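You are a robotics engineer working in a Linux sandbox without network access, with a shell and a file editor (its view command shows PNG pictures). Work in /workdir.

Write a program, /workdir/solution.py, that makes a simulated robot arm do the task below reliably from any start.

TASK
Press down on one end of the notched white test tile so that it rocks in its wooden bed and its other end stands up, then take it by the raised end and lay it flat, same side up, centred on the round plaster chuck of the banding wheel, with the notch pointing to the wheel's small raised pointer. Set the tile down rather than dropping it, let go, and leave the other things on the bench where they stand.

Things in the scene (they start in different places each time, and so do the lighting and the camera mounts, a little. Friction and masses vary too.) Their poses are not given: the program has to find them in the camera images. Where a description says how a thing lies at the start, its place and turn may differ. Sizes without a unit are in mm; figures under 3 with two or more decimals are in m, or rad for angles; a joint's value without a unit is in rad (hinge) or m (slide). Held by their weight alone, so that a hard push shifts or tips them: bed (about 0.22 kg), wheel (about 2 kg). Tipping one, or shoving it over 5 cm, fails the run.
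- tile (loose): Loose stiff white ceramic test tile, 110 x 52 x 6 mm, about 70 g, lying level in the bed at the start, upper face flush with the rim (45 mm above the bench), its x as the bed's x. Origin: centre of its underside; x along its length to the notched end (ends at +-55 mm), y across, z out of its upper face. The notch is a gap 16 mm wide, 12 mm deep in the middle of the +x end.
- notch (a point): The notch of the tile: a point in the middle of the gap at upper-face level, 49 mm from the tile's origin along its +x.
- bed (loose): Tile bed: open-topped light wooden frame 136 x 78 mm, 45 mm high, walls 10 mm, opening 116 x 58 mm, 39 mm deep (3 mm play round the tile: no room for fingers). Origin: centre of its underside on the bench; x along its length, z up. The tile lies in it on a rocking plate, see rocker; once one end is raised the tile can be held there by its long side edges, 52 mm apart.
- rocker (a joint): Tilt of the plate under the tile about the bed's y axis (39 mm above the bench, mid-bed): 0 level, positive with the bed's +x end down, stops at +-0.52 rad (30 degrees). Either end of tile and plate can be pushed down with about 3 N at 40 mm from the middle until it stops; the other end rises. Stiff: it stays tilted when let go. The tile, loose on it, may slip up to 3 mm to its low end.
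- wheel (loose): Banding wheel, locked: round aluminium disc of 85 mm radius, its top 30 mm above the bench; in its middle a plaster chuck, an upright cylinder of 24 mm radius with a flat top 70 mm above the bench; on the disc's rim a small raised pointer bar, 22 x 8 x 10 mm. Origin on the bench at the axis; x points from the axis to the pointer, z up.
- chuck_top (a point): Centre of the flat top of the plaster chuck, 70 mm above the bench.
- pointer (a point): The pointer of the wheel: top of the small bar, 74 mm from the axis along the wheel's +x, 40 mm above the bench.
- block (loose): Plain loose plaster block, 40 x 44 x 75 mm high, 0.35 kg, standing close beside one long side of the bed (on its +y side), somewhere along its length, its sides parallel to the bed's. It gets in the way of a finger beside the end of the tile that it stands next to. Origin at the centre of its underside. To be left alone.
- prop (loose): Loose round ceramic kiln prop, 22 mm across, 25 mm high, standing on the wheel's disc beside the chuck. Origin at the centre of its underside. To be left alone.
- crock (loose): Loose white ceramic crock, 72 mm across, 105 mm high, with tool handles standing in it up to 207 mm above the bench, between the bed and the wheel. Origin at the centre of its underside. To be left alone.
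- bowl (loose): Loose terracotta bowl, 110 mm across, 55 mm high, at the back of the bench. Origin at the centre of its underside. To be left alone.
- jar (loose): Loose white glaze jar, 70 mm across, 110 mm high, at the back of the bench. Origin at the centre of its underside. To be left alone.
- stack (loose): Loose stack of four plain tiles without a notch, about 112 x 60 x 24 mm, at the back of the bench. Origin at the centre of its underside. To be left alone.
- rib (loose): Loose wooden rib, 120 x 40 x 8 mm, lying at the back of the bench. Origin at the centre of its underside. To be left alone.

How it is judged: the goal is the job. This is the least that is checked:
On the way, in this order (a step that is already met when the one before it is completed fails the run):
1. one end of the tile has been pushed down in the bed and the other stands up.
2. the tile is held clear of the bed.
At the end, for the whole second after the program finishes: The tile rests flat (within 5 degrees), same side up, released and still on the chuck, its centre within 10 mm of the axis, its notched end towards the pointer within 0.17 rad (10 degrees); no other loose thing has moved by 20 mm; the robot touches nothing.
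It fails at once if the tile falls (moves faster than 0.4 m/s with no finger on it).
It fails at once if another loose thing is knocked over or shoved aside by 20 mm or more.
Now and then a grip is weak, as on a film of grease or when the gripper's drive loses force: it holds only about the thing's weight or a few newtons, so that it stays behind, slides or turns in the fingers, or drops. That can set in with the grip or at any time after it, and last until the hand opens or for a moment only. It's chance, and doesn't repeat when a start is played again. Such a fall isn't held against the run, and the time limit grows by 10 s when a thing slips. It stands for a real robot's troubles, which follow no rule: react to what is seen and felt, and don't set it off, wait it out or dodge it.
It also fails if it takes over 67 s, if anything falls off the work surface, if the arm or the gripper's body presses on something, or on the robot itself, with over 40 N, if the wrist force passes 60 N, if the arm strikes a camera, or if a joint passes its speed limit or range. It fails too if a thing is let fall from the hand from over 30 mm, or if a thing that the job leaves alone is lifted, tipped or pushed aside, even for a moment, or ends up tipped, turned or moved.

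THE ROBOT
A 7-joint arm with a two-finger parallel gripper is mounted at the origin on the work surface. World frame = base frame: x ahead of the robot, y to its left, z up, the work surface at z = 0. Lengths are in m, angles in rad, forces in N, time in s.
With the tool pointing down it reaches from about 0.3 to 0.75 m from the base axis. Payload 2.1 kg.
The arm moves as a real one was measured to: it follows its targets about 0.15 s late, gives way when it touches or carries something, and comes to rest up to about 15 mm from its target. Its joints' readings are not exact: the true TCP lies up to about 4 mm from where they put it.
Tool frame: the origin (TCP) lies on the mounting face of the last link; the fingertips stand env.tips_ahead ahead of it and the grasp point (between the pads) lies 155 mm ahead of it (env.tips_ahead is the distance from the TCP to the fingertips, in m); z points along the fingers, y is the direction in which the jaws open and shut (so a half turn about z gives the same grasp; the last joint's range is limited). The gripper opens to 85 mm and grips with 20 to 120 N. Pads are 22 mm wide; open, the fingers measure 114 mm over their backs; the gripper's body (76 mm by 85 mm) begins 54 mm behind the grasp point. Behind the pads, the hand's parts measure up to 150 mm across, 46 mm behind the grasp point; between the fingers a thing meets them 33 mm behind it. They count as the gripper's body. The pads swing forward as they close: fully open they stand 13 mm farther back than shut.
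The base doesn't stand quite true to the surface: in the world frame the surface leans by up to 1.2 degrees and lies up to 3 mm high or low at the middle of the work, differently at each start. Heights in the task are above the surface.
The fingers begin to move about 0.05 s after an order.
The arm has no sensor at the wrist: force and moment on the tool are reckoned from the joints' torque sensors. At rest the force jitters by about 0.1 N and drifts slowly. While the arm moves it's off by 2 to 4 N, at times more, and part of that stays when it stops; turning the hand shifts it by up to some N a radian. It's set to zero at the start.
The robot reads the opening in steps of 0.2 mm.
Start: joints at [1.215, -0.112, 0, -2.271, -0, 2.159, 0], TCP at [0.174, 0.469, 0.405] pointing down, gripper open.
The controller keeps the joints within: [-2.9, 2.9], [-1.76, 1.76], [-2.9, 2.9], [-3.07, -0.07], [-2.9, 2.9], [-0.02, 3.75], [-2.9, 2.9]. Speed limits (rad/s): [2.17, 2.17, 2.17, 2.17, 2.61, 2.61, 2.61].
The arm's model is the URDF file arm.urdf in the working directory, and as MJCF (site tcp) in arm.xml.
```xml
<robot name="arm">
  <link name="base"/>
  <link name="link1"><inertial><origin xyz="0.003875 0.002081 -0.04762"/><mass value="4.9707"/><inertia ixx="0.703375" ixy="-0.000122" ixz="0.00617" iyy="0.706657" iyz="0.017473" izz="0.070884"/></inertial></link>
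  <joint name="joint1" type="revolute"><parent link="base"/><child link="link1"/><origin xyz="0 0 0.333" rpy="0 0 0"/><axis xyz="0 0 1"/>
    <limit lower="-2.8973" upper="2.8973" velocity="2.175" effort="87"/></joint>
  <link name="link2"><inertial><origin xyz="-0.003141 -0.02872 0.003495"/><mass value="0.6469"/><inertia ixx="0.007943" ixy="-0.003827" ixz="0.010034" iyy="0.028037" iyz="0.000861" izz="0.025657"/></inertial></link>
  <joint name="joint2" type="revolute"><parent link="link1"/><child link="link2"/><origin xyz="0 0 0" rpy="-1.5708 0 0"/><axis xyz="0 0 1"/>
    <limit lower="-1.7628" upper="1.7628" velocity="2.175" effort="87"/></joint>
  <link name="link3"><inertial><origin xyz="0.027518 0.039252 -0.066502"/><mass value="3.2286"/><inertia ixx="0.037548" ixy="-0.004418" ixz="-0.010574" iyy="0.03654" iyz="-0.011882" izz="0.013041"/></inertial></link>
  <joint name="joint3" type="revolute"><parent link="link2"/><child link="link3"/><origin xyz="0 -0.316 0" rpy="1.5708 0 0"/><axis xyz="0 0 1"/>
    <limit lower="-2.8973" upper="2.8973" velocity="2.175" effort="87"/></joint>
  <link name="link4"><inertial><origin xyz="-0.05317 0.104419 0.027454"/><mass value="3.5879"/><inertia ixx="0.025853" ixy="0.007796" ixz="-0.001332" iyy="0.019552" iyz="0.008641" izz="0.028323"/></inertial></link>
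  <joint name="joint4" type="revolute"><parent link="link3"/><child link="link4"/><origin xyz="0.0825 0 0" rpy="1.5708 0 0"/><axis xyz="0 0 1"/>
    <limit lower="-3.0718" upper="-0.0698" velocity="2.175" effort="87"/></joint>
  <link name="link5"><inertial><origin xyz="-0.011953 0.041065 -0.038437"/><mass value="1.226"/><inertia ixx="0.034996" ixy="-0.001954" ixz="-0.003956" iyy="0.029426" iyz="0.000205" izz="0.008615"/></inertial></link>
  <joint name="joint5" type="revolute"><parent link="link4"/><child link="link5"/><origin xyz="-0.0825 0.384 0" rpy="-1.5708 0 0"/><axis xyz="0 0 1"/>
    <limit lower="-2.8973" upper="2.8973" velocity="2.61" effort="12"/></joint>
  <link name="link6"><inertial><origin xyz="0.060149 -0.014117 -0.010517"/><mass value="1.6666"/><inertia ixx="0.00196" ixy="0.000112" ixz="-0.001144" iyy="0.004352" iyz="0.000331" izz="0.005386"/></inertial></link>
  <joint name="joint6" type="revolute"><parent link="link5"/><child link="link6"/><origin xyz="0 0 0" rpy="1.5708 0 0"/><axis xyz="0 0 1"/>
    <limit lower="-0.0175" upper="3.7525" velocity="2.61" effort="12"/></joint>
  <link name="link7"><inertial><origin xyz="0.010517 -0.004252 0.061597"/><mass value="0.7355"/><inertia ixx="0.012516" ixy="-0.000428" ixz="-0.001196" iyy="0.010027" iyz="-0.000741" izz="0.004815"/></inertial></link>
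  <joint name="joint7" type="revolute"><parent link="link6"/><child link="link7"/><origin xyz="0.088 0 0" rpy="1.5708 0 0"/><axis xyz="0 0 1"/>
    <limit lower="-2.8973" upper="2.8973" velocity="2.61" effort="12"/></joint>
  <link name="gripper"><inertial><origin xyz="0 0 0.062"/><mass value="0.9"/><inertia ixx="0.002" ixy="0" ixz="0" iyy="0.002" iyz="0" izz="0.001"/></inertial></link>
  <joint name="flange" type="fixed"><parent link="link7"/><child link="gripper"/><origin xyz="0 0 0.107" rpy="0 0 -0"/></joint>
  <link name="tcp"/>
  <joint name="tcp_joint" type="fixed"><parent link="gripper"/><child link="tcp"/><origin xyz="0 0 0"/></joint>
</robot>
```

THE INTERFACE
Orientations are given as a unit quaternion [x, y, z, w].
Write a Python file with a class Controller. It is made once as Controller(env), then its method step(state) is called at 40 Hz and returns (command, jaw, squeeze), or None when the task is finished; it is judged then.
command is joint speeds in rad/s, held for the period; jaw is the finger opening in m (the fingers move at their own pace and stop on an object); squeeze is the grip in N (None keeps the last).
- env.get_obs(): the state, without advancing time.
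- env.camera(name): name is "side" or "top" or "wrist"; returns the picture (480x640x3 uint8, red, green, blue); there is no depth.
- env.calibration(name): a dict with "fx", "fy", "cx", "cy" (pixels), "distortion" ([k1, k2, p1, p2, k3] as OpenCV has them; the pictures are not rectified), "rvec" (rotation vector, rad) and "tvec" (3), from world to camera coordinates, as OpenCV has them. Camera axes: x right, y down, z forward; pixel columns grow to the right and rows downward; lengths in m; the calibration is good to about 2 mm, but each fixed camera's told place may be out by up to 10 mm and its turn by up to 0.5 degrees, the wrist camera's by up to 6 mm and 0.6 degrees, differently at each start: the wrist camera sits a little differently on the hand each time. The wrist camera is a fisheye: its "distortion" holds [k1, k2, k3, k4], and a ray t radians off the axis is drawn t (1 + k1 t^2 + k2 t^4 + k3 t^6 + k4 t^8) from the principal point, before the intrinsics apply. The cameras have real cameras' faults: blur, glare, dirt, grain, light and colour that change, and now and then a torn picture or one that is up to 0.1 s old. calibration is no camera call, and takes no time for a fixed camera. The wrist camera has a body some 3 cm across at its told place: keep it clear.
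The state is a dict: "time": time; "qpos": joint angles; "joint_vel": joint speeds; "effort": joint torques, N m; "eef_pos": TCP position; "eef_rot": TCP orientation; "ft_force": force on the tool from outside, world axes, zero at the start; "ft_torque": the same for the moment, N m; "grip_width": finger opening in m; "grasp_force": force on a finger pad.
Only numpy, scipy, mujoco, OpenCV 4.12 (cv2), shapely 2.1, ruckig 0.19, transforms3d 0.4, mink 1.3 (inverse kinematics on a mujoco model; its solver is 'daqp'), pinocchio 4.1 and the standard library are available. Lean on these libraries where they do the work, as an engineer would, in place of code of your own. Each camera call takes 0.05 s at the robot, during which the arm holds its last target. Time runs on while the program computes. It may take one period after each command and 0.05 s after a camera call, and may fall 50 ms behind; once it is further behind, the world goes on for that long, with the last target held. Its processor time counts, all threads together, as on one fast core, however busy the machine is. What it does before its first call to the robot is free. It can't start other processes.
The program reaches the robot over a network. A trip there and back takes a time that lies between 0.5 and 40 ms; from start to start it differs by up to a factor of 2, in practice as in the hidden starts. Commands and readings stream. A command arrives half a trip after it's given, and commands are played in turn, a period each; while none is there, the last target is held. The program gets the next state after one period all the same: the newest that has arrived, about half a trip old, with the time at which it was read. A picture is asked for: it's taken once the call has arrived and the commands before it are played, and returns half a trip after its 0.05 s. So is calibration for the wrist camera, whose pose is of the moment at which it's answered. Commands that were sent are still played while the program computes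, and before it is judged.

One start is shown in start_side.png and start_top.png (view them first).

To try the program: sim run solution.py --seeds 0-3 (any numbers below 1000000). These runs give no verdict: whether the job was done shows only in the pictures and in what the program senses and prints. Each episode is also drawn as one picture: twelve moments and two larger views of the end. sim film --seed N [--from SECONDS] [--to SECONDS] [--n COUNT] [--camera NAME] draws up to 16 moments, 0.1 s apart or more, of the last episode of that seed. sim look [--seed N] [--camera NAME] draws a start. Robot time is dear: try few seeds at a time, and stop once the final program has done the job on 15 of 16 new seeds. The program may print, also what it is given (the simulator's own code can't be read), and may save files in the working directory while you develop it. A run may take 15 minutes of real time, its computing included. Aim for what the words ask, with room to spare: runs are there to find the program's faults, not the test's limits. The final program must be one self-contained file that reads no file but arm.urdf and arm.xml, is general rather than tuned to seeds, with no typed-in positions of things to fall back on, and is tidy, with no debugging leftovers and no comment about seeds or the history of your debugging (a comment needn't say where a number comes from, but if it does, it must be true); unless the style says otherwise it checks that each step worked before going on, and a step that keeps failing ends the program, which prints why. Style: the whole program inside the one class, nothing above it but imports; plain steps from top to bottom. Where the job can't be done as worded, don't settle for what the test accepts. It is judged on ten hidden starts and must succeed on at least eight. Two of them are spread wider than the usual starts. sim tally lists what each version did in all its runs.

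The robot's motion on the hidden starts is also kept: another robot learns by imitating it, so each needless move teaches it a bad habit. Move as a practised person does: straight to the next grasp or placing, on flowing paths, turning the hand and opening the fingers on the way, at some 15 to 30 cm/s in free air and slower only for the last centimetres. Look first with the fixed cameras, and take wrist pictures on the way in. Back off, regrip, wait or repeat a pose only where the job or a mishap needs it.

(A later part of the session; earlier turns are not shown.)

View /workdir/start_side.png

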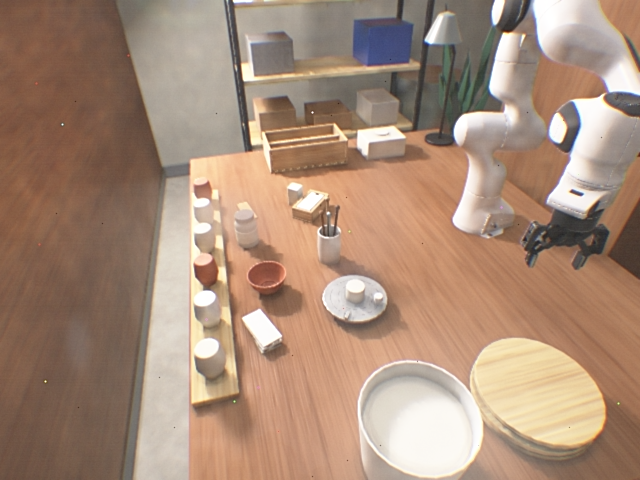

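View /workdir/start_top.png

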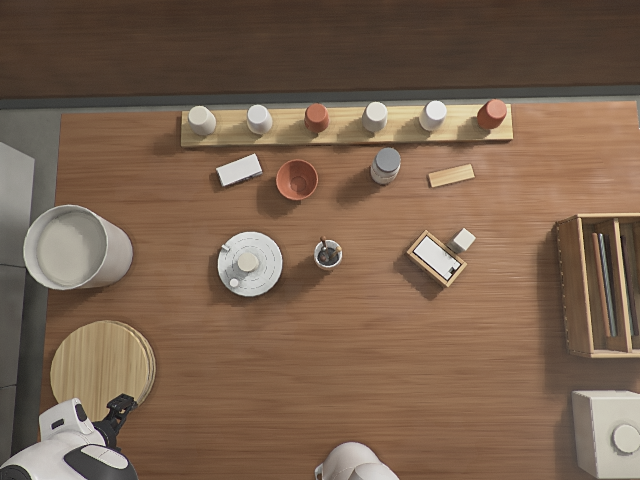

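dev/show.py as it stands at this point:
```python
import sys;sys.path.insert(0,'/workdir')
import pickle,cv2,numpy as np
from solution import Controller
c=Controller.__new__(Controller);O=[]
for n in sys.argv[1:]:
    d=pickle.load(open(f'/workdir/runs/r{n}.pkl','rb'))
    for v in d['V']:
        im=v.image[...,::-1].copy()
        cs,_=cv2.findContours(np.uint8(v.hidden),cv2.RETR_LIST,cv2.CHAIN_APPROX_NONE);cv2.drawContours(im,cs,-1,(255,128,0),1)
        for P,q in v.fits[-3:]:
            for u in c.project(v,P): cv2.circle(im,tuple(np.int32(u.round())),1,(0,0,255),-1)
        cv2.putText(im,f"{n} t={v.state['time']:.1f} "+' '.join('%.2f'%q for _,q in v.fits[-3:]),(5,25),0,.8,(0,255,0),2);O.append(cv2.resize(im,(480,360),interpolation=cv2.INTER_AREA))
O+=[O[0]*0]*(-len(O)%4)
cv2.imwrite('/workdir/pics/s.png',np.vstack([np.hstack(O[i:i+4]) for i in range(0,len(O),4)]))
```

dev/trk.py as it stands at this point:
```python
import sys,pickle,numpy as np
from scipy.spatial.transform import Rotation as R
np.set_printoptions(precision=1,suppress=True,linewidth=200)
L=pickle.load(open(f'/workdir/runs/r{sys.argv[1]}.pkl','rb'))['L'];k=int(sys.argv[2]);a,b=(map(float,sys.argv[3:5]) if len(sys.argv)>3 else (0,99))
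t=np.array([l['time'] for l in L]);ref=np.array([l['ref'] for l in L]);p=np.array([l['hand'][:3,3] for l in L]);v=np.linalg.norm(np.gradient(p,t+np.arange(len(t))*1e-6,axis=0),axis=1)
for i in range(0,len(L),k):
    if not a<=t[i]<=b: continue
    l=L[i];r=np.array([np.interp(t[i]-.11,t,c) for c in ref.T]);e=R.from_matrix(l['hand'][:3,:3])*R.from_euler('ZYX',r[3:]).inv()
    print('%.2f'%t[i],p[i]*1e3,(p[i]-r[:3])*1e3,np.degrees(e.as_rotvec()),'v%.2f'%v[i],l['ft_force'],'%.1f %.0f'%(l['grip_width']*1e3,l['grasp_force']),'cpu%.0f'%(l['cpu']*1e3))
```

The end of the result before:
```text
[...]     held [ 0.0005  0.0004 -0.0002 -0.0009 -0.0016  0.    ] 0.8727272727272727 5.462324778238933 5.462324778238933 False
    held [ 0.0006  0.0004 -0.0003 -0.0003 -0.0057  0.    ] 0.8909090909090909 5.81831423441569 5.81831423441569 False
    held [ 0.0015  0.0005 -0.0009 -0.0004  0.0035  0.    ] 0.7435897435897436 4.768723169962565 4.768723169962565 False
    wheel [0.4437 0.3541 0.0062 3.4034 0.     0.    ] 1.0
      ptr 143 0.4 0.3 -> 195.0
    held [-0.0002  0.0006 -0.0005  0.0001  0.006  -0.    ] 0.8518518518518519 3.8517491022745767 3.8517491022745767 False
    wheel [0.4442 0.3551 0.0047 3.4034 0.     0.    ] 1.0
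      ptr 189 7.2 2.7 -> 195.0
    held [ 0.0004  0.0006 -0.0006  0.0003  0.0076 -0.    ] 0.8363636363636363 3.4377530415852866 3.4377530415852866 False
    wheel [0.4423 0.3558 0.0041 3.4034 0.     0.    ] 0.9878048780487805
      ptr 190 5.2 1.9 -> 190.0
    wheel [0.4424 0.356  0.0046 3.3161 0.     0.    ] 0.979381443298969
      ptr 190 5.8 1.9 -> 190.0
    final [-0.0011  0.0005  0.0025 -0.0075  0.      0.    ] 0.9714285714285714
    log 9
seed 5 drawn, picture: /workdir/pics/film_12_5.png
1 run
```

```bash
cd /workdir; python dev/show.py 9; python dev/trk.py 9 5 8.5 27; python dev/trk.py 8 1 7.3 8;python dev/trk.py 8 2 10.2 11.8
```

View /workdir/pics/s.png

View /workdir/pics/film_12_5.png

```text
8.69 [ 453.7 -193.3  154.6] [-0.9 -3.   0.9] [0.4 0.2 0.8] v0.17 [ 0.7 -2.2  0.5] 50.6 47 cpu0
8.82 [ 450.3 -169.7  163.7] [-1.  -4.5  0.8] [0.6 0.3 1. ] v0.27 [-1.2 -5.2  1.3] 50.6 47 cpu0
8.94 [ 447.1 -132.6  168.6] [1.  2.1 1. ] [0.3 0.  0.7] v0.30 [-0.1 -1.9 -0.4] 50.6 47 cpu0
9.15 [437.1 -80.1 171.2] [-0.7  2.9  0.9] [ 0.1 -0.2  0.5] v0.24 [ 0.6 -1.   1.5] 50.6 47 cpu30
9.28 [432.7 -55.  172.6] [-1.4 -3.1  1. ] [ 0.3 -0.5  1.3] v0.15 [ 0.5 -0.8  2. ] 52.9 0 cpu0
9.40 [430.5 -33.1 174.4] [ -1.3 -10.7   1.5] [ 0.5 -0.4  0.8] v0.24 [ 0.5 -2.9  0.8] 58.1 0 cpu0
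9.53 [430.8  -6.  175.2] [-0.2  3.2  1.7] [ 0.  -0.  -0.3] v0.13 [0.8 1.2 0.5] 58.1 0 cpu2
9.65 [430.7  -3.8 175.2] [-0.3  5.   1.7] [-0.1  0.  -0.5] v0.05 [ 1.1 -1.   0.8] 44.8 0 cpu0
9.78 [430.6  -9.  175.2] [-0.4 -0.2  1.8] [-0.1  0.  -1.1] v0.02 [ 0.9 -1.5  0.6] 26.0 0 cpu1
9.90 [430.6  -9.7 175.2] [-0.4 -0.9  1.8] [-0.   0.  -1.2] v0.01 [ 1.1 -0.7  0.6] 7.3 0 cpu0
10.09 [430.6  -8.8 175.2] [-0.5  0.   1.7] [-0.   0.  -1.1] v0.00 [ 1.5 -0.8  0.2] 0.0 0 cpu1
10.22 [430.6  -8.8 175.2] [-0.4  0.   0.3] [-0.   0.  -1.1] v0.01 [ 1.6 -1.  -0.3] 0.0 0 cpu0
10.34 [431.2  -8.7 180.2] [ 0.2  0.1 -3.3] [-0.  -0.3 -1. ] v0.08 [ 1.6 -1.5 -0.8] 0.0 0 cpu0
10.47 [431.2  -8.4 192.9] [ 0.3  0.6 -2.1] [ 0.  -0.4 -0.8] v0.11 [1.4 0.2 0.4] 0.0 0 cpu0
10.59 [430.2  -9.6 202.2] [1.  1.1 0.5] [ 0.3 -0.7 -0.3] v0.05 [ 1.4 -0.4 -0.1] 0.0 0 cpu1
10.72 [425.  -15.7 204.1] [2.1 1.3 1.4] [ 0.5 -0.7  0.3] v0.09 [ 2.2 -1.3  1.1] 0.0 0 cpu2
10.84 [414.8 -26.3 198.8] [2.4 1.4 1.7] [ 0.6 -0.6  0.5] v0.15 [0.3 0.5 2.2] 0.0 0 cpu0
10.97 [402.7 -37.6 187.7] [0.3 0.3 1.3] [ 0.1 -0.3  0.5] v0.15 [ 0.9 -0.1  0.4] 0.0 0 cpu0
11.09 [395.8 -44.2 174.5] [-1.3 -0.9  1.6] [-0.2  0.2  0.3] v0.12 [ 1.4  0.3 -0.2] 0.0 0 cpu0
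11.22 [394.9 -46.6 158.7] [-0.5 -1.6  2.3] [-0.3  0.2  0.2] v0.15 [ 1.9 -0.6  0.2] 0.0 0 cpu0
11.34 [395.5 -46.4 138.4] [ 0.2 -1.3  0.7] [-0.2  0.1  0.1] v0.16 [ 2.2  0.1 -1.7] 0.0 0 cpu1
11.47 [395.6 -45.7 121.6] [ 0.3 -0.6 -1.1] [-0.1  0.2  0.1] v0.11 [ 1.5  0.7 -0.7] 0.0 0 cpu0
11.59 [395.8 -44.8 111.1] [ 0.5  0.3 -0.8] [-0.1  0.1  0.1] v0.07 [ 1.5  1.2 -0.8] 0.0 0 cpu2
11.72 [395.5 -44.  103.9] [ 0.2  1.1 -0.1] [-0.1  0.1  0.1] v0.05 [0.8 0.8 0.1] 0.0 0 cpu2
11.84 [395.3 -44.   98.4] [-0.   1.1  0.4] [-0.1  0.1  0.1] v0.04 [-0.2  0.5 -0.3] 0.0 0 cpu0
11.97 [395.2 -44.3  93.7] [-0.1  0.8  0.7] [-0.1  0.1  0. ] v0.04 [0.1 0.6 0.1] 0.0 0 cpu0
12.09 [395.3 -44.6  88.6] [0.  0.5 0.3] [-0.1  0.1  0. ] v0.04 [ 0.6  0.5 -0.7] 0.0 0 cpu3
12.22 [395.3 -44.6  85.4] [ 0.   0.5 -1. ] [-0.   0.1  0. ] v0.01 [ 1.2  0.6 -1.1] 0.0 0 cpu0
12.34 [395.3 -44.6  85.3] [-0.1  0.3 -1. ] [-0.   0.1  0. ] v0.00 [ 1.1  0.3 -0.3] 0.0 0 cpu1
12.47 [395.6 -43.3  85.4] [-0.9 -2.2 -0.8] [-0.   0.1  0. ] v0.04 [ 0.6 -0.5 -0.9] 0.0 0 cpu0
12.59 [399.1 -33.7  85. ] [-0.8 -2.6  0.1] [-0.  -0.2  0.1] v0.12 [-0.1 -1.1  0.9] 0.0 0 cpu1
12.72 [404.1 -18.5  82.4] [-0.1 -0.7  0.8] [-0.  -0.3  0.1] v0.13 [ 0.3 -0.4  0.7] 0.0 0 cpu0
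12.84 [408.1  -5.   77.1] [-0.4 -0.3  1.1] [-0.1 -0.1  0.1] v0.12 [-0.7  0.3  1. ] 0.0 0 cpu2
12.97 [412.    7.1  69.5] [-0.4 -0.2  1.2] [-0.1 -0.   0. ] v0.12 [1.4 0.4 0.3] 0.0 0 cpu0
13.09 [415.7  17.6  60.2] [-0.1 -0.1  1.1] [-0.2  0.   0. ] v0.12 [ 0.8  0.3 -0.2] 0.0 0 cpu3
13.22 [418.7  26.9  48.9] [-0.  -0.   0.7] [-0.1 -0.  -0. ] v0.12 [ 1.3 -0.9 -0.5] 0.0 0 cpu0
13.34 [421.1  33.9  37.5] [ 0.2  0.4 -0.3] [-0. -0. -0.] v0.10 [ 2.  -1.2 -0.9] 0.0 0 cpu0
13.47 [422.5  37.9  28.6] [ 0.3  0.4 -0.7] [-0. -0. -0.] v0.06 [ 1.2 -1.2 -1.4] 0.0 0 cpu1
13.59 [423.3  40.4  22.4] [ 0.2  0.4 -0.4] [ 0. -0.  0.] v0.05 [ 1.1 -0.5 -1.3] 0.0 0 cpu0
13.72 [423.5  41.9  17.8] [ 0.   0.4 -0.2] [0. 0. 0.] v0.03 [ 0.8 -1.1 -1.4] 0.0 0 cpu0
13.84 [423.5  42.9  14.2] [-0.3  0.5  0. ] [0.1 0.  0.1] v0.03 [ 1.9 -0.9 -1.3] 0.0 0 cpu0
13.97 [423.5  43.9  10.6] [-0.6  0.7  0.1] [0.1 0.  0.1] v0.03 [ 1.2 -0.8 -0. ] 0.0 0 cpu0
14.09 [423.8  44.6   7. ] [-0.5  0.7  0.1] [ 0.2  0.1 -0. ] v0.03 [ 1.2 -1.2 -0. ] 0.0 0 cpu0
14.22 [424.6  44.8   3.7] [0.2 0.4 0.6] [ 0.1  0.  -0.1] v0.01 [-7.9  0.1 20.2] -0.0 11 cpu2
14.34 [425.5  44.7   4.2] [ 0.8 -0.1  0.5] [-0.1 -0.2  0. ] v0.03 [ 1.4 -1.1  4.2] 5.8 2 cpu0
14.47 [426.2  44.6   4.5] [ 1.6 -0.2  0.8] [-0.1 -0.2  0. ] v0.00 [ 0.8 -0.6 -0.5] 24.6 0 cpu0
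14.59 [426.2  44.6   4.5] [ 1.6 -0.2  0.8] [-0.1 -0.2  0. ] v0.00 [ 0.7 -0.3 -0.5] 43.2 0 cpu0
14.72 [426.2  44.6   4.5] [ 1.6 -0.2  0.8] [-0.1 -0.2  0. ] v0.00 [ 0.7 -0.5 -0.5] 61.8 0 cpu0
14.84 [426.1  44.6   4.4] [ 1.5 -0.2  0.5] [-0.1 -0.2  0. ] v0.00 [ 0.7 -0.2 -0.4] 67.1 0 cpu2
14.97 [425.8  44.8   5.1] [ 1.2  0.1 -2.9] [ 0.1 -0.2 -0.2] v0.03 [ 0.4 -0.2 -1.2] 67.1 0 cpu0
15.09 [425.3  45.2  16.1] [ 0.7  0.4 -7.1] [ 0.3 -0.  -0.2] v0.15 [-0.1  0.  -2.6] 67.1 0 cpu0
15.22 [425.7  45.8  42.2] [ 1.   1.1 -5.3] [ 0.3  0.  -0.2] v0.24 [-0.7 -0.4 -0.5] 67.1 0 cpu1
15.34 [425.1  47.2  67. ] [0.5 2.5 0.8] [ 0.2  0.1 -0. ] v0.13 [1.4 0.5 0.7] 67.1 0 cpu1
15.47 [424.3  47.1  74.9] [-0.3  2.3  1.8] [0.2 0.2 0. ] v0.01 [ 0.8  0.5 -0.1] 67.1 0 cpu2
15.59 [422.7  45.9  73.8] [-1.9  1.1  0.1] [ 0.1  0.3 -0.1] v0.02 [ 1.1 -0.1 -1.5] 67.1 0 cpu14
15.72 [422.3  45.7  73.6] [-2.3  0.9 -0.2] [ 0.1  0.4 -0.1] v0.00 [ 1.1  0.2 -1.1] 72.7 0 cpu0
15.84 [422.8  45.8  74.2] [-1.9  1.  -2.2] [ 0.1  0.3 -0.1] v0.03 [ 0.9  0.6 -2.2] 85.0 0 cpu0
15.97 [423.9  45.1  83.8] [-0.7  0.3 -5.4] [ 0.1 -0.  -0. ] v0.14 [ 0.6 -0.2 -2.5] 85.0 0 cpu0
16.09 [424.5  44.1 108.9] [-0.1 -0.6 -5.4] [ 0.1 -0.1  0. ] v0.26 [ 0.3  0.1 -1.4] 85.0 0 cpu0
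16.22 [424.8  44.4 146.2] [ 0.2 -0.4 -1.7] [ 0.  -0.1  0. ] v0.31 [ 1.9  0.2 -0.7] 85.0 0 cpu0
16.34 [424.1  44.9 183.9] [-0.5  0.1  1. ] [ 0.1 -0.2  0. ] v0.29 [ 1.7 -1.2 -1.1] 85.0 0 cpu1
16.47 [423.1  45.  218.3] [-1.5  0.2  0.4] [ 0.1 -0.1  0. ] v0.27 [ 2.8 -0.9 -0.2] 85.0 0 cpu0
16.59 [422.9  44.8 252.1] [-1.7  0.2 -0.7] [0.1 0.  0. ] v0.27 [ 2.1  1.  -0.2] 85.0 0 cpu1
16.72 [422.9  44.9 286.8] [-1.5  0.8 -0.9] [-0.   0.1  0.1] v0.28 [ 0.5  0.5 -0.6] 85.0 0 cpu0
16.84 [422.8  44.4 322. ] [-1.4  1.  -0.5] [-0.   0.1  0. ] v0.28 [-0.8 -0.2  1.7] 85.0 0 cpu0
16.97 [422.4  42.6 356.8] [-1.4  0.4  0.4] [-0.   0.1  0. ] v0.27 [1.  0.  0.3] 85.0 0 cpu0
17.09 [421.8  40.6 386.7] [-1.5 -0.3  2.6] [ 0.1 -0.   0. ] v0.19 [-0.6 -1.1  1.5] 85.0 0 cpu0
17.22 [421.5  39.4 402.7] [-1.4 -0.3  3.1] [ 0.1 -0.1  0. ] v0.07 [0.6 0.3 1.4] 85.0 0 cpu0
17.34 [421.1  38.7 405.2] [-1.6 -0.2  3. ] [0.1 0.  0.1] v0.02 [0.8 0.5 0.9] 85.0 0 cpu0
17.47 [421.2  38.4 395.7] [-1.4  0.1  3.6] [0.1 0.2 0.1] v0.13 [ 0.6 -0.5  0.8] 85.0 0 cpu0
17.59 [421.9  38.1 372. ] [-0.6  0.1  2.9] [0.1 0.1 0.1] v0.24 [ 0.1 -0.5  0.2] 85.0 0 cpu0
17.72 [421.9  37.9 337.5] [-0.6 -0.1  1.1] [-0. -0.  0.] v0.29 [ 0.7 -1.1  0.2] 85.0 0 cpu0
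17.84 [422.4  37.8 302.5] [-0.1 -0.2 -1.4] [-0.1 -0.   0. ] v0.25 [ 0.1 -0.5 -3.2] 85.0 0 cpu0
17.97 [422.9  37.8 279.1] [ 0.4 -0.2 -2.4] [-0.1  0.   0. ] v0.13 [ 1.3 -0.1 -2.3] 85.0 0 cpu0
18.09 [422.9  37.8 270.2] [ 0.4 -0.2 -1.3] [-0.1  0.1  0. ] v0.02 [ 1.6 -1.8 -1.8] 85.0 0 cpu0
18.22 [422.8  37.8 269.8] [ 0.3 -0.2 -0.2] [-0.1  0.1  0. ] v0.00 [ 0.9 -1.8 -0.8] 85.0 0 cpu0
18.34 [422.8  37.8 269.8] [ 0.3 -0.2 -0.2] [-0.1  0.1  0. ] v0.00 [ 1.3 -1.7 -0.7] 85.0 0 cpu0
19.18 [422.8  37.8 269.8] [ 0.3 -0.1 -0.2] [-0.1  0.1  0. ] v0.00 [ 1.2 -1.5 -0.5] 85.0 0 cpu0
19.30 [422.8  37.8 269.8] [ 0.3  0.2 -0. ] [-0.1  0.1 -0. ] v0.00 [ 1.1 -1.3 -0.6] 72.7 0 cpu0
19.43 [422.1  34.6 267.9] [-0.2  1.8  1. ] [-0.1  0.2 -0.2] v0.07 [ 1.6 -0.4  0.6] 67.1 0 cpu0
19.55 [421.   20.9 259.5] [-0.8  2.3  1.6] [ 0.1  0.1 -0.4] v0.18 [ 2.5 -0.8  1.7] 67.1 0 cpu0
19.68 [419.7  -2.8 242.9] [-1.4  0.9  2.2] [ 0.2 -0.1 -0.5] v0.27 [ 1.3 -0.6  1.9] 67.1 0 cpu1
19.80 [418.7 -27.8 218.4] [-1.5 -0.9  1.7] [ 0.3 -0.2 -0.3] v0.28 [ 1.1 -1.5  1.9] 67.1 0 cpu0
19.93 [418.6 -46.3 189.5] [-1.  -1.1  1.5] [ 0.2 -0.3 -0. ] v0.27 [ 0.  -2.8  1.1] 67.1 0 cpu0
20.05 [418.9 -57.5 157. ] [-0.3 -0.8  1.4] [-0.  -0.2  0.3] v0.28 [-0.2 -1.9  0.2] 67.1 0 cpu0
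20.18 [419.2 -61.3 122.2] [ 0.1 -0.3  0.9] [-0.1 -0.2  0.4] v0.28 [ 0.5 -0.7  1.5] 67.1 0 cpu2
20.30 [419.4 -61.   89.6] [ 0.3  0.3 -0.7] [-0.1 -0.1  0.5] v0.23 [-0.4 -1.3 -0.3] 67.1 0 cpu0
20.51 [419.3 -62.   54.2] [ 0.1 -0.8 -1. ] [-0.1  0.   0.3] v0.13 [ 0.9 -1.4  0. ] 67.1 0 cpu0
20.63 [418.9 -61.9  41. ] [-0.9 -1.4  0.5] [-0.1  0.   0.1] v0.08 [ 0.8 -1.9 -0.2] 67.1 0 cpu0
20.84 [418.5 -61.4  25.8] [-1.9 -1.7  1. ] [-0.   0.1  0. ] v0.07 [ 0.3 -2.2  0.9] 67.1 0 cpu0
20.97 [418.8 -61.1  18.7] [-1.7 -1.9  0.8] [-0.   0.1  0. ] v0.05 [-0.2 -2.1  1.2] 67.1 0 cpu0
21.09 [419.3 -59.9  12.6] [-1.2 -1.   0.1] [-0.   0.1  0.2] v0.05 [ 0.7 -2.3  0.8] 67.1 0 cpu0
21.22 [419.7 -59.3   6.6] [-0.9 -0.6 -0.9] [-0.   0.1  0.2] v0.05 [ 1.5 -2.8  1.3] 67.1 0 cpu0
21.34 [420.2 -59.3   1. ] [-0.4 -0.6 -1.3] [-0.   0.1  0.2] v0.04 [ 1.5 -2.   1.6] 67.1 0 cpu0
21.47 [420.6 -59.2  -3.7] [ 0.1 -0.6 -1.7] [-0.   0.1  0.3] v0.03 [ 1.7 -1.3  1.3] 67.1 0 cpu0
21.59 [420.7 -59.1  -5. ] [ 0.1 -0.5 -2. ] [-0.   0.1  0.3] v0.00 [ 2.  -1.6  1.5] 67.1 0 cpu1
21.72 [421.3 -59.1  -1.8] [ 0.7 -0.5  1.2] [-0.  -0.1  0.3] v0.03 [ 1.6 -1.5  3.6] 50.4 39 cpu11
21.84 [421.1 -59.   -1.7] [ 0.5 -0.4  1.2] [-0.  -0.1  0.3] v0.01 [ 1.3 -0.7  2.2] 50.3 51 cpu0
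21.97 [421.2 -59.1  -1.4] [ 0.7 -0.4 -1.2] [-0.  -0.1  0.3] v0.01 [ 1.8 -1.4 -0.9] 50.3 49 cpu1
22.09 [421. -59.   4.] [ 0.4 -0.4 -5.4] [-0.  -0.1  0.3] v0.08 [ 1.5 -1.1 -1.6] 50.3 49 cpu0
22.30 [421.7 -59.2  31.2] [ 1.1 -0.6 -6.4] [-0.   0.   0.3] v0.17 [ 1.4  0.6 -1. ] 50.3 49 cpu0
22.43 [420.6 -59.1  53.3] [ 0.  -0.5 -8.6] [-0.   0.1  0.3] v0.22 [ 1.1 -1.3 -1.4] 50.3 49 cpu0
22.63 [419.6 -58.6 112.1] [-1.1 -1.7 -0.9] [-0.   0.4  0.3] v0.29 [ 0.5 -1.   0.8] 50.3 49 cpu1
22.76 [417.8 -53.8 138.1] [-3.2 -2.6  1.3] [0.  0.2 0.2] v0.17 [-0.  -2.2  0.5] 50.3 49 cpu2
22.88 [418.3 -37.4 151.5] [-3.2  1.5 -1.7] [0.2 0.2 0.1] v0.18 [ 0.4 -1.5 -1.7] 50.3 49 cpu1
23.01 [420.6 -16.8 161.7] [-1.9  2.8 -2.5] [0.3 0.1 0.1] v0.20 [ 0.5 -1.1 -1.1] 50.3 49 cpu0
23.21 [424.2  28.3 170.5] [-0.6  1.7 -0.4] [ 0.3 -0.1  0.1] v0.26 [ 1.4 -1.3 -0.2] 50.3 49 cpu33
23.33 [425.3  57.3 173. ] [-1.  -0.6 -0.1] [ 0.3 -0.2  0.7] v0.18 [ 0.2 -0.4 -0. ] 50.3 49 cpu2
23.46 [427.3  83.3 175.4] [-0.6 -5.7  0. ] [ 0.3 -0.2  0.3] v0.28 [ 0.5 -1.9 -0.5] 50.3 49 cpu0
23.58 [429.3 120.8 178.9] [-0.1  0.6  1.4] [ 0.4 -0.2  0. ] v0.30 [ 0.9 -1.1 -0.5] 50.3 49 cpu0
23.78 [430.7 174.8 182.2] [-1.1  4.5  1.2] [ 0.2 -0.1  0. ] v0.22 [ 2.6  0.2 -0.4] 50.3 49 cpu0
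23.91 [432.5 198.1 182.8] [-0.9 -3.3 -0.4] [0.2 0.  0.5] v0.22 [ 2.5 -3.4 -0.9] 50.3 49 cpu0
24.03 [434.9 231.4 186.2] [-0.  -1.3  0.8] [ 0.1 -0.1  0.1] v0.29 [ 1.7 -2.3 -1. ] 50.3 49 cpu0
24.16 [435.3 267.  189. ] [-1.2  3.1  1.4] [ 0.1 -0.1 -0. ] v0.27 [ 1.  -1.7 -0.2] 50.3 49 cpu3
24.41 [437.8 323.9 189.9] [-2.3  7.3 -2. ] [-0.1  0.1 -0.3] v0.11 [ 1.5  2.9 -0.8] 50.3 49 cpu0
24.61 [443.4 340.2 186.1] [ 1.1 -2.8  1.3] [-0.2  0.2 -0.6] v0.12 [ 3.3 -2.1 -1. ] 50.3 49 cpu0
24.73 [441.4 352.6 178.1] [-1.8  0.5  4.9] [-0.3  0.2 -0.8] v0.12 [ 2.9 -0.1  1.4] 50.3 49 cpu2
24.86 [441.2 358.1 160. ] [-2.4  3.4  4.8] [-0.2  0.1 -0.5] v0.19 [ 3.7 -0.8 -0.3] 50.3 49 cpu0
25.06 [441.9 356.6 118.5] [-1.2  1.4 -3.9] [-0.2  0.2  1.1] v0.16 [ 3.4 -1.1 -3.1] 50.3 49 cpu0
25.18 [443.  356.7 105.4] [ 0.6  1.2 -2.4] [-0.2  0.1  0.8] v0.07 [ 4.9 -1.7 -1.1] 50.3 49 cpu0
25.31 [442.5 356.5  97.3] [ 0.4  0.9 -0.1] [-0.1  0.1 -0. ] v0.06 [ 3.  -1.8 -1.1] 50.3 49 cpu0
25.43 [441.7 355.9  90.3] [-0.2  0.2  0.7] [-0.1  0.1 -0.4] v0.05 [ 3.1 -1.4 -0.8] 50.3 49 cpu2
25.56 [441.4 355.7  84.5] [-0.5 -0.   0.4] [-0.1  0.1 -0.4] v0.04 [ 2.7 -1.5 -0.8] 50.3 49 cpu0
25.68 [441.6 355.9  79.8] [-0.3  0.2 -0. ] [-0.1  0.1 -0.3] v0.03 [ 2.9 -1.  -0.1] 50.3 49 cpu0
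25.81 [441.8 356.1  75.9] [-0.   0.4 -0.1] [-0.1  0.  -0.3] v0.02 [-1.3 -4.6 15.9] 50.3 51 cpu0
25.93 [442.4 356.6  75.6] [ 0.5  0.4 -0.2] [ 0.1 -0.1  0. ] v0.01 [ 2.2 -1.3  0.4] 56.1 0 cpu0
26.06 [442.3 356.5  75.4] [ 0.4  0.4 -0.5] [ 0.1 -0.1  0. ] v0.00 [ 2.4 -1.4  0.5] 66.9 0 cpu0
26.18 [442.4 356.6  75.6] [ 0.5  0.4 -1.8] [ 0.1 -0.1  0. ] v0.02 [ 2.6 -1.5 -0.1] 67.1 0 cpu0
26.31 [442.8 356.9  82.8] [ 1.   0.8 -5. ] [ 0.2 -0.2 -0. ] v0.12 [ 2.4 -1.4 -2.2] 67.1 0 cpu0
26.43 [442.9 356.8 105.4] [ 1.1  0.7 -4.4] [ 0.2 -0.2 -0. ] v0.23 [ 3.8 -0.8 -1.4] 67.1 0 cpu0
26.56 [442.9 356.8 134.5] [1.1 0.7 2.1] [ 0.2 -0.3 -0. ] v0.19 [ 3.9 -0.7  2. ] 67.1 0 cpu0
26.68 [442.  356.2 148.7] [0.1 0.1 4.9] [ 0.2 -0.3  0. ] v0.04 [ 3.  -0.7  2. ] 67.1 0 cpu0
26.81 [441.4 355.9 148.7] [-0.5 -0.2  2.8] [ 0.1 -0.2  0. ] v0.01 [ 2.7 -0.1  0.3] 67.1 0 cpu0
7.31 [458.9 181.1 167.3] [-2.5  5.1  1.1] [ 0.2 -0.3 -0.1] v0.29 [-2.   0.4 -0.1] 50.4 47 cpu1
7.33 [457.7 173.6 168. ] [-2.4  4.   1. ] [ 0.1 -0.2 -0.1] v0.31 [-1.9  0.8 -1.5] 50.4 47 cpu1
7.36 [456.7 165.8 168.7] [-2.2  2.7  0.9] [ 0.1 -0.2 -0.1] v0.32 [-1.2  1.1 -0.7] 50.4 47 cpu2
7.38 [455.7 157.9 169.2] [-1.8  1.3  0.8] [ 0.1 -0.2 -0.2] v0.32 [-0.4  0.1 -0.9] 50.4 47 cpu0
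7.41 [454.7 150.  169.6] [-1.5 -0.   0.8] [ 0.1 -0.2 -0.2] v0.31 [-0.5 -0.7  0.2] 50.4 47 cpu0
7.43 [453.7 142.3 169.9] [-1.2 -1.1  0.7] [ 0.  -0.1 -0.2] v0.31 [-0.2 -1.2 -0.3] 50.4 47 cpu0
7.46 [452.7 134.8 170.1] [-1.  -2.   0.5] [ 0.  -0.1 -0.3] v0.30 [-1.4 -1.  -1.5] 50.4 47 cpu1
7.48 [451.6 127.6 170.3] [-0.8 -2.6  0.4] [ 0.  -0.1 -0.3] v0.29 [-1.9 -0.9 -1.9] 50.4 47 cpu0
7.51 [450.5 120.6 170.5] [-0.7 -3.   0.3] [ 0.  -0.1 -0.3] v0.28 [-1.7 -1.6 -1.8] 50.4 47 cpu0
7.53 [449.4 113.9 170.7] [-0.7 -3.1  0.2] [ 0.  -0.1 -0.3] v0.27 [-0.9 -2.4 -1.2] 50.4 47 cpu0
7.64 [445.2  86.1 172. ] [-0.8 -1.9  0. ] [ 0.  -0.  -0.2] v0.27 [-1.2 -0.2 -0.9] 51.9 6 cpu25
7.67 [444.1  79.3 172.2] [-1.2 -1.9 -0.2] [-0.1  0.2 -0.2] v0.28 [-0.7 -0.1 -1.8] 51.9 6 cpu1
7.69 [443.   72.4 172.4] [-1.6 -2.1 -0.4] [-0.2  0.4 -0.2] v0.27 [-1.3 -3.  -2.1] 51.9 6 cpu0
7.72 [442.1  66.  172.7] [-1.8 -1.8 -0.6] [-0.2  0.6 -0.2] v0.24 [-0.2 -4.  -2.5] 51.9 6 cpu1
7.74 [441.4  60.5 173. ] [-1.8 -0.6 -0.8] [-0.3  0.7 -0.2] v0.21 [-0.3 -4.5 -1.6] 51.9 6 cpu1
7.77 [441.1  55.4 173.3] [-1.6  1.1 -0.8] [-0.2  0.6 -0.1] v0.20 [-1.2  1.2 -1.5] 51.9 6 cpu0
7.79 [440.9  50.4 173.8] [-1.2  2.8 -0.8] [-0.2  0.5 -0.1] v0.21 [-1.2  0.4 -2.4] 51.9 6 cpu0
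7.82 [440.8  44.9 174.2] [-0.9  4.1 -0.8] [-0.1  0.3 -0. ] v0.23 [-1.   1.1 -1.9] 50.4 51 cpu0
7.84 [440.5  38.8 174.6] [-0.8  4.7 -0.8] [-0.   0.2 -0. ] v0.26 [-1.1  0.6 -1.5] 50.4 50 cpu0
7.87 [440.2  32.1 174.9] [-0.7  4.8 -0.8] [0.  0.2 0. ] v0.28 [-0.8 -0.1 -1.3] 50.4 50 cpu0
7.89 [439.8  24.9 175.2] [-0.8  4.3 -0.9] [0.  0.1 0. ] v0.29 [-0.6 -0.8 -1.3] 50.4 50 cpu0
7.92 [439.5  17.4 175.6] [-0.8  3.6 -0.9] [0.  0.1 0. ] v0.30 [-0.3 -1.3 -1.6] 50.4 50 cpu0
7.94 [439.1   9.8 176. ] [-1.   2.7 -0.9] [ 0.  0. -0.] v0.31 [-0.8 -2.  -0.6] 50.4 50 cpu0
7.97 [438.8   2.1 176.5] [-1.1  1.8 -0.7] [ 0.  0. -0.] v0.31 [-0.5 -2.1 -0.8] 50.4 50 cpu0
7.99 [438.5  -5.6 177. ] [-1.3  0.9 -0.5] [ 0.1 -0.  -0. ] v0.31 [-0.8 -2.1 -0.6] 50.4 50 cpu0
10.22 [ 472.6 -317.3   68.1] [ 0.4  0.3 -0.2] [ 0.3 -0.  -0.1] v0.03 [-0.6 -1.8 -0.6] 50.1 51 cpu1
10.27 [ 472.6 -317.4   66.9] [0.3 0.1 0.1] [ 0.2  0.  -0.1] v0.01 [-0.2 -1.4  2.7] 50.1 51 cpu0
10.32 [ 472.5 -317.7   66.8] [ 0.2 -0.1  1.5] [ 0.1  0.1 -0. ] v0.00 [-0.8 -1.2  3.2] 50.1 51 cpu0
10.37 [ 472.4 -317.9   66.8] [-0.  -0.4  0.9] [-0.1  0.1  0. ] v0.00 [-1.2 -2.5 -0.1] 52.6 0 cpu0
10.42 [ 472.3 -317.8   66.5] [-0.2 -0.4 -0.4] [-0.1  0.1  0. ] v0.00 [-0.7 -1.8 -1.3] 59.5 0 cpu1
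10.47 [ 472.3 -317.8   66.5] [-0.2 -0.4 -0.4] [-0.1  0.1  0. ] v0.00 [-0.7 -2.5 -0.6] 66.2 0 cpu0
10.52 [ 472.3 -317.8   66.5] [-0.2 -0.4 -0.5] [-0.1  0.1  0. ] v0.00 [-1.  -1.9 -1.5] 66.9 0 cpu1
10.57 [ 472.3 -317.8   66.5] [-0.2 -0.4 -0.6] [-0.1  0.1  0. ] v0.00 [-0.8 -2.5 -0.9] 67.1 0 cpu0
10.62 [ 472.3 -317.8   66.5] [-0.2 -0.4 -1.3] [-0.1  0.1  0. ] v0.00 [-0.7 -2.2 -1.2] 67.1 0 cpu1
10.67 [ 472.6 -317.9   67.1] [ 0.  -0.5 -2.6] [-0.2  0.   0. ] v0.03 [-0.6 -1.8 -1.9] 67.1 0 cpu0
10.72 [ 473.1 -318.3   69.1] [ 0.6 -0.8 -4.2] [-0.2 -0.1  0. ] v0.06 [ 0.1 -1.5 -2.7] 67.1 0 cpu0
10.77 [ 473.4 -318.6   73.4] [ 0.8 -1.1 -5.4] [-0.3 -0.2  0. ] v0.11 [-0.3 -2.2 -2.7] 67.1 0 cpu0
10.82 [ 473.4 -318.8   80.5] [ 0.9 -1.3 -5.9] [-0.4 -0.2  0. ] v0.17 [-0.7 -2.7 -3. ] 67.1 0 cpu1
10.87 [ 473.5 -318.8   90.2] [ 0.9 -1.4 -5.5] [-0.4 -0.2  0. ] v0.22 [-1.3 -2.2 -2.9] 67.1 0 cpu1
10.92 [ 473.6 -318.8  101.9] [ 1.  -1.3 -3.9] [-0.4 -0.2  0. ] v0.24 [-0.2 -2.9 -1.7] 67.1 0 cpu0
10.97 [ 473.7 -318.7  114.1] [ 1.1 -1.3 -1.3] [-0.4 -0.2 -0. ] v0.24 [ 0.  -2.4  0. ] 67.1 0 cpu0
11.02 [ 473.6 -318.7  125. ] [ 1.1 -1.2  1.6] [-0.3 -0.3 -0. ] v0.19 [-0.4 -3.4  1.6] 67.1 0 cpu0
11.07 [ 473.5 -318.5  133. ] [ 0.9 -1.1  3.6] [-0.3 -0.3 -0. ] v0.13 [-0.3 -2.5  1.4] 67.1 0 cpu0
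11.12 [ 473.1 -318.3  137.9] [ 0.6 -0.8  4.4] [-0.3 -0.3 -0. ] v0.07 [-0.3 -1.9  2. ] 67.1 0 cpu0
11.17 [ 472.7 -318.1  139.9] [ 0.2 -0.7  4.2] [-0.2 -0.3  0. ] v0.02 [-0.5 -1.6  1.4] 67.1 0 cpu0
11.22 [ 472.5 -318.   139.8] [-0.1 -0.6  3.2] [-0.2 -0.2  0. ] v0.01 [-0.6 -1.4  0.2] 67.1 0 cpu0
11.27 [ 472.3 -317.9  139.3] [-0.2 -0.5  2.4] [-0.2 -0.2  0. ] v0.01 [-0.1 -1.7  0.2] 67.1 0 cpu0
11.39 [ 472.1 -317.8  138.7] [-0.4 -0.4  1.7] [-0.2 -0.1  0. ] v0.00 [-0.5 -1.8  0.6] 67.1 0 cpu45
```

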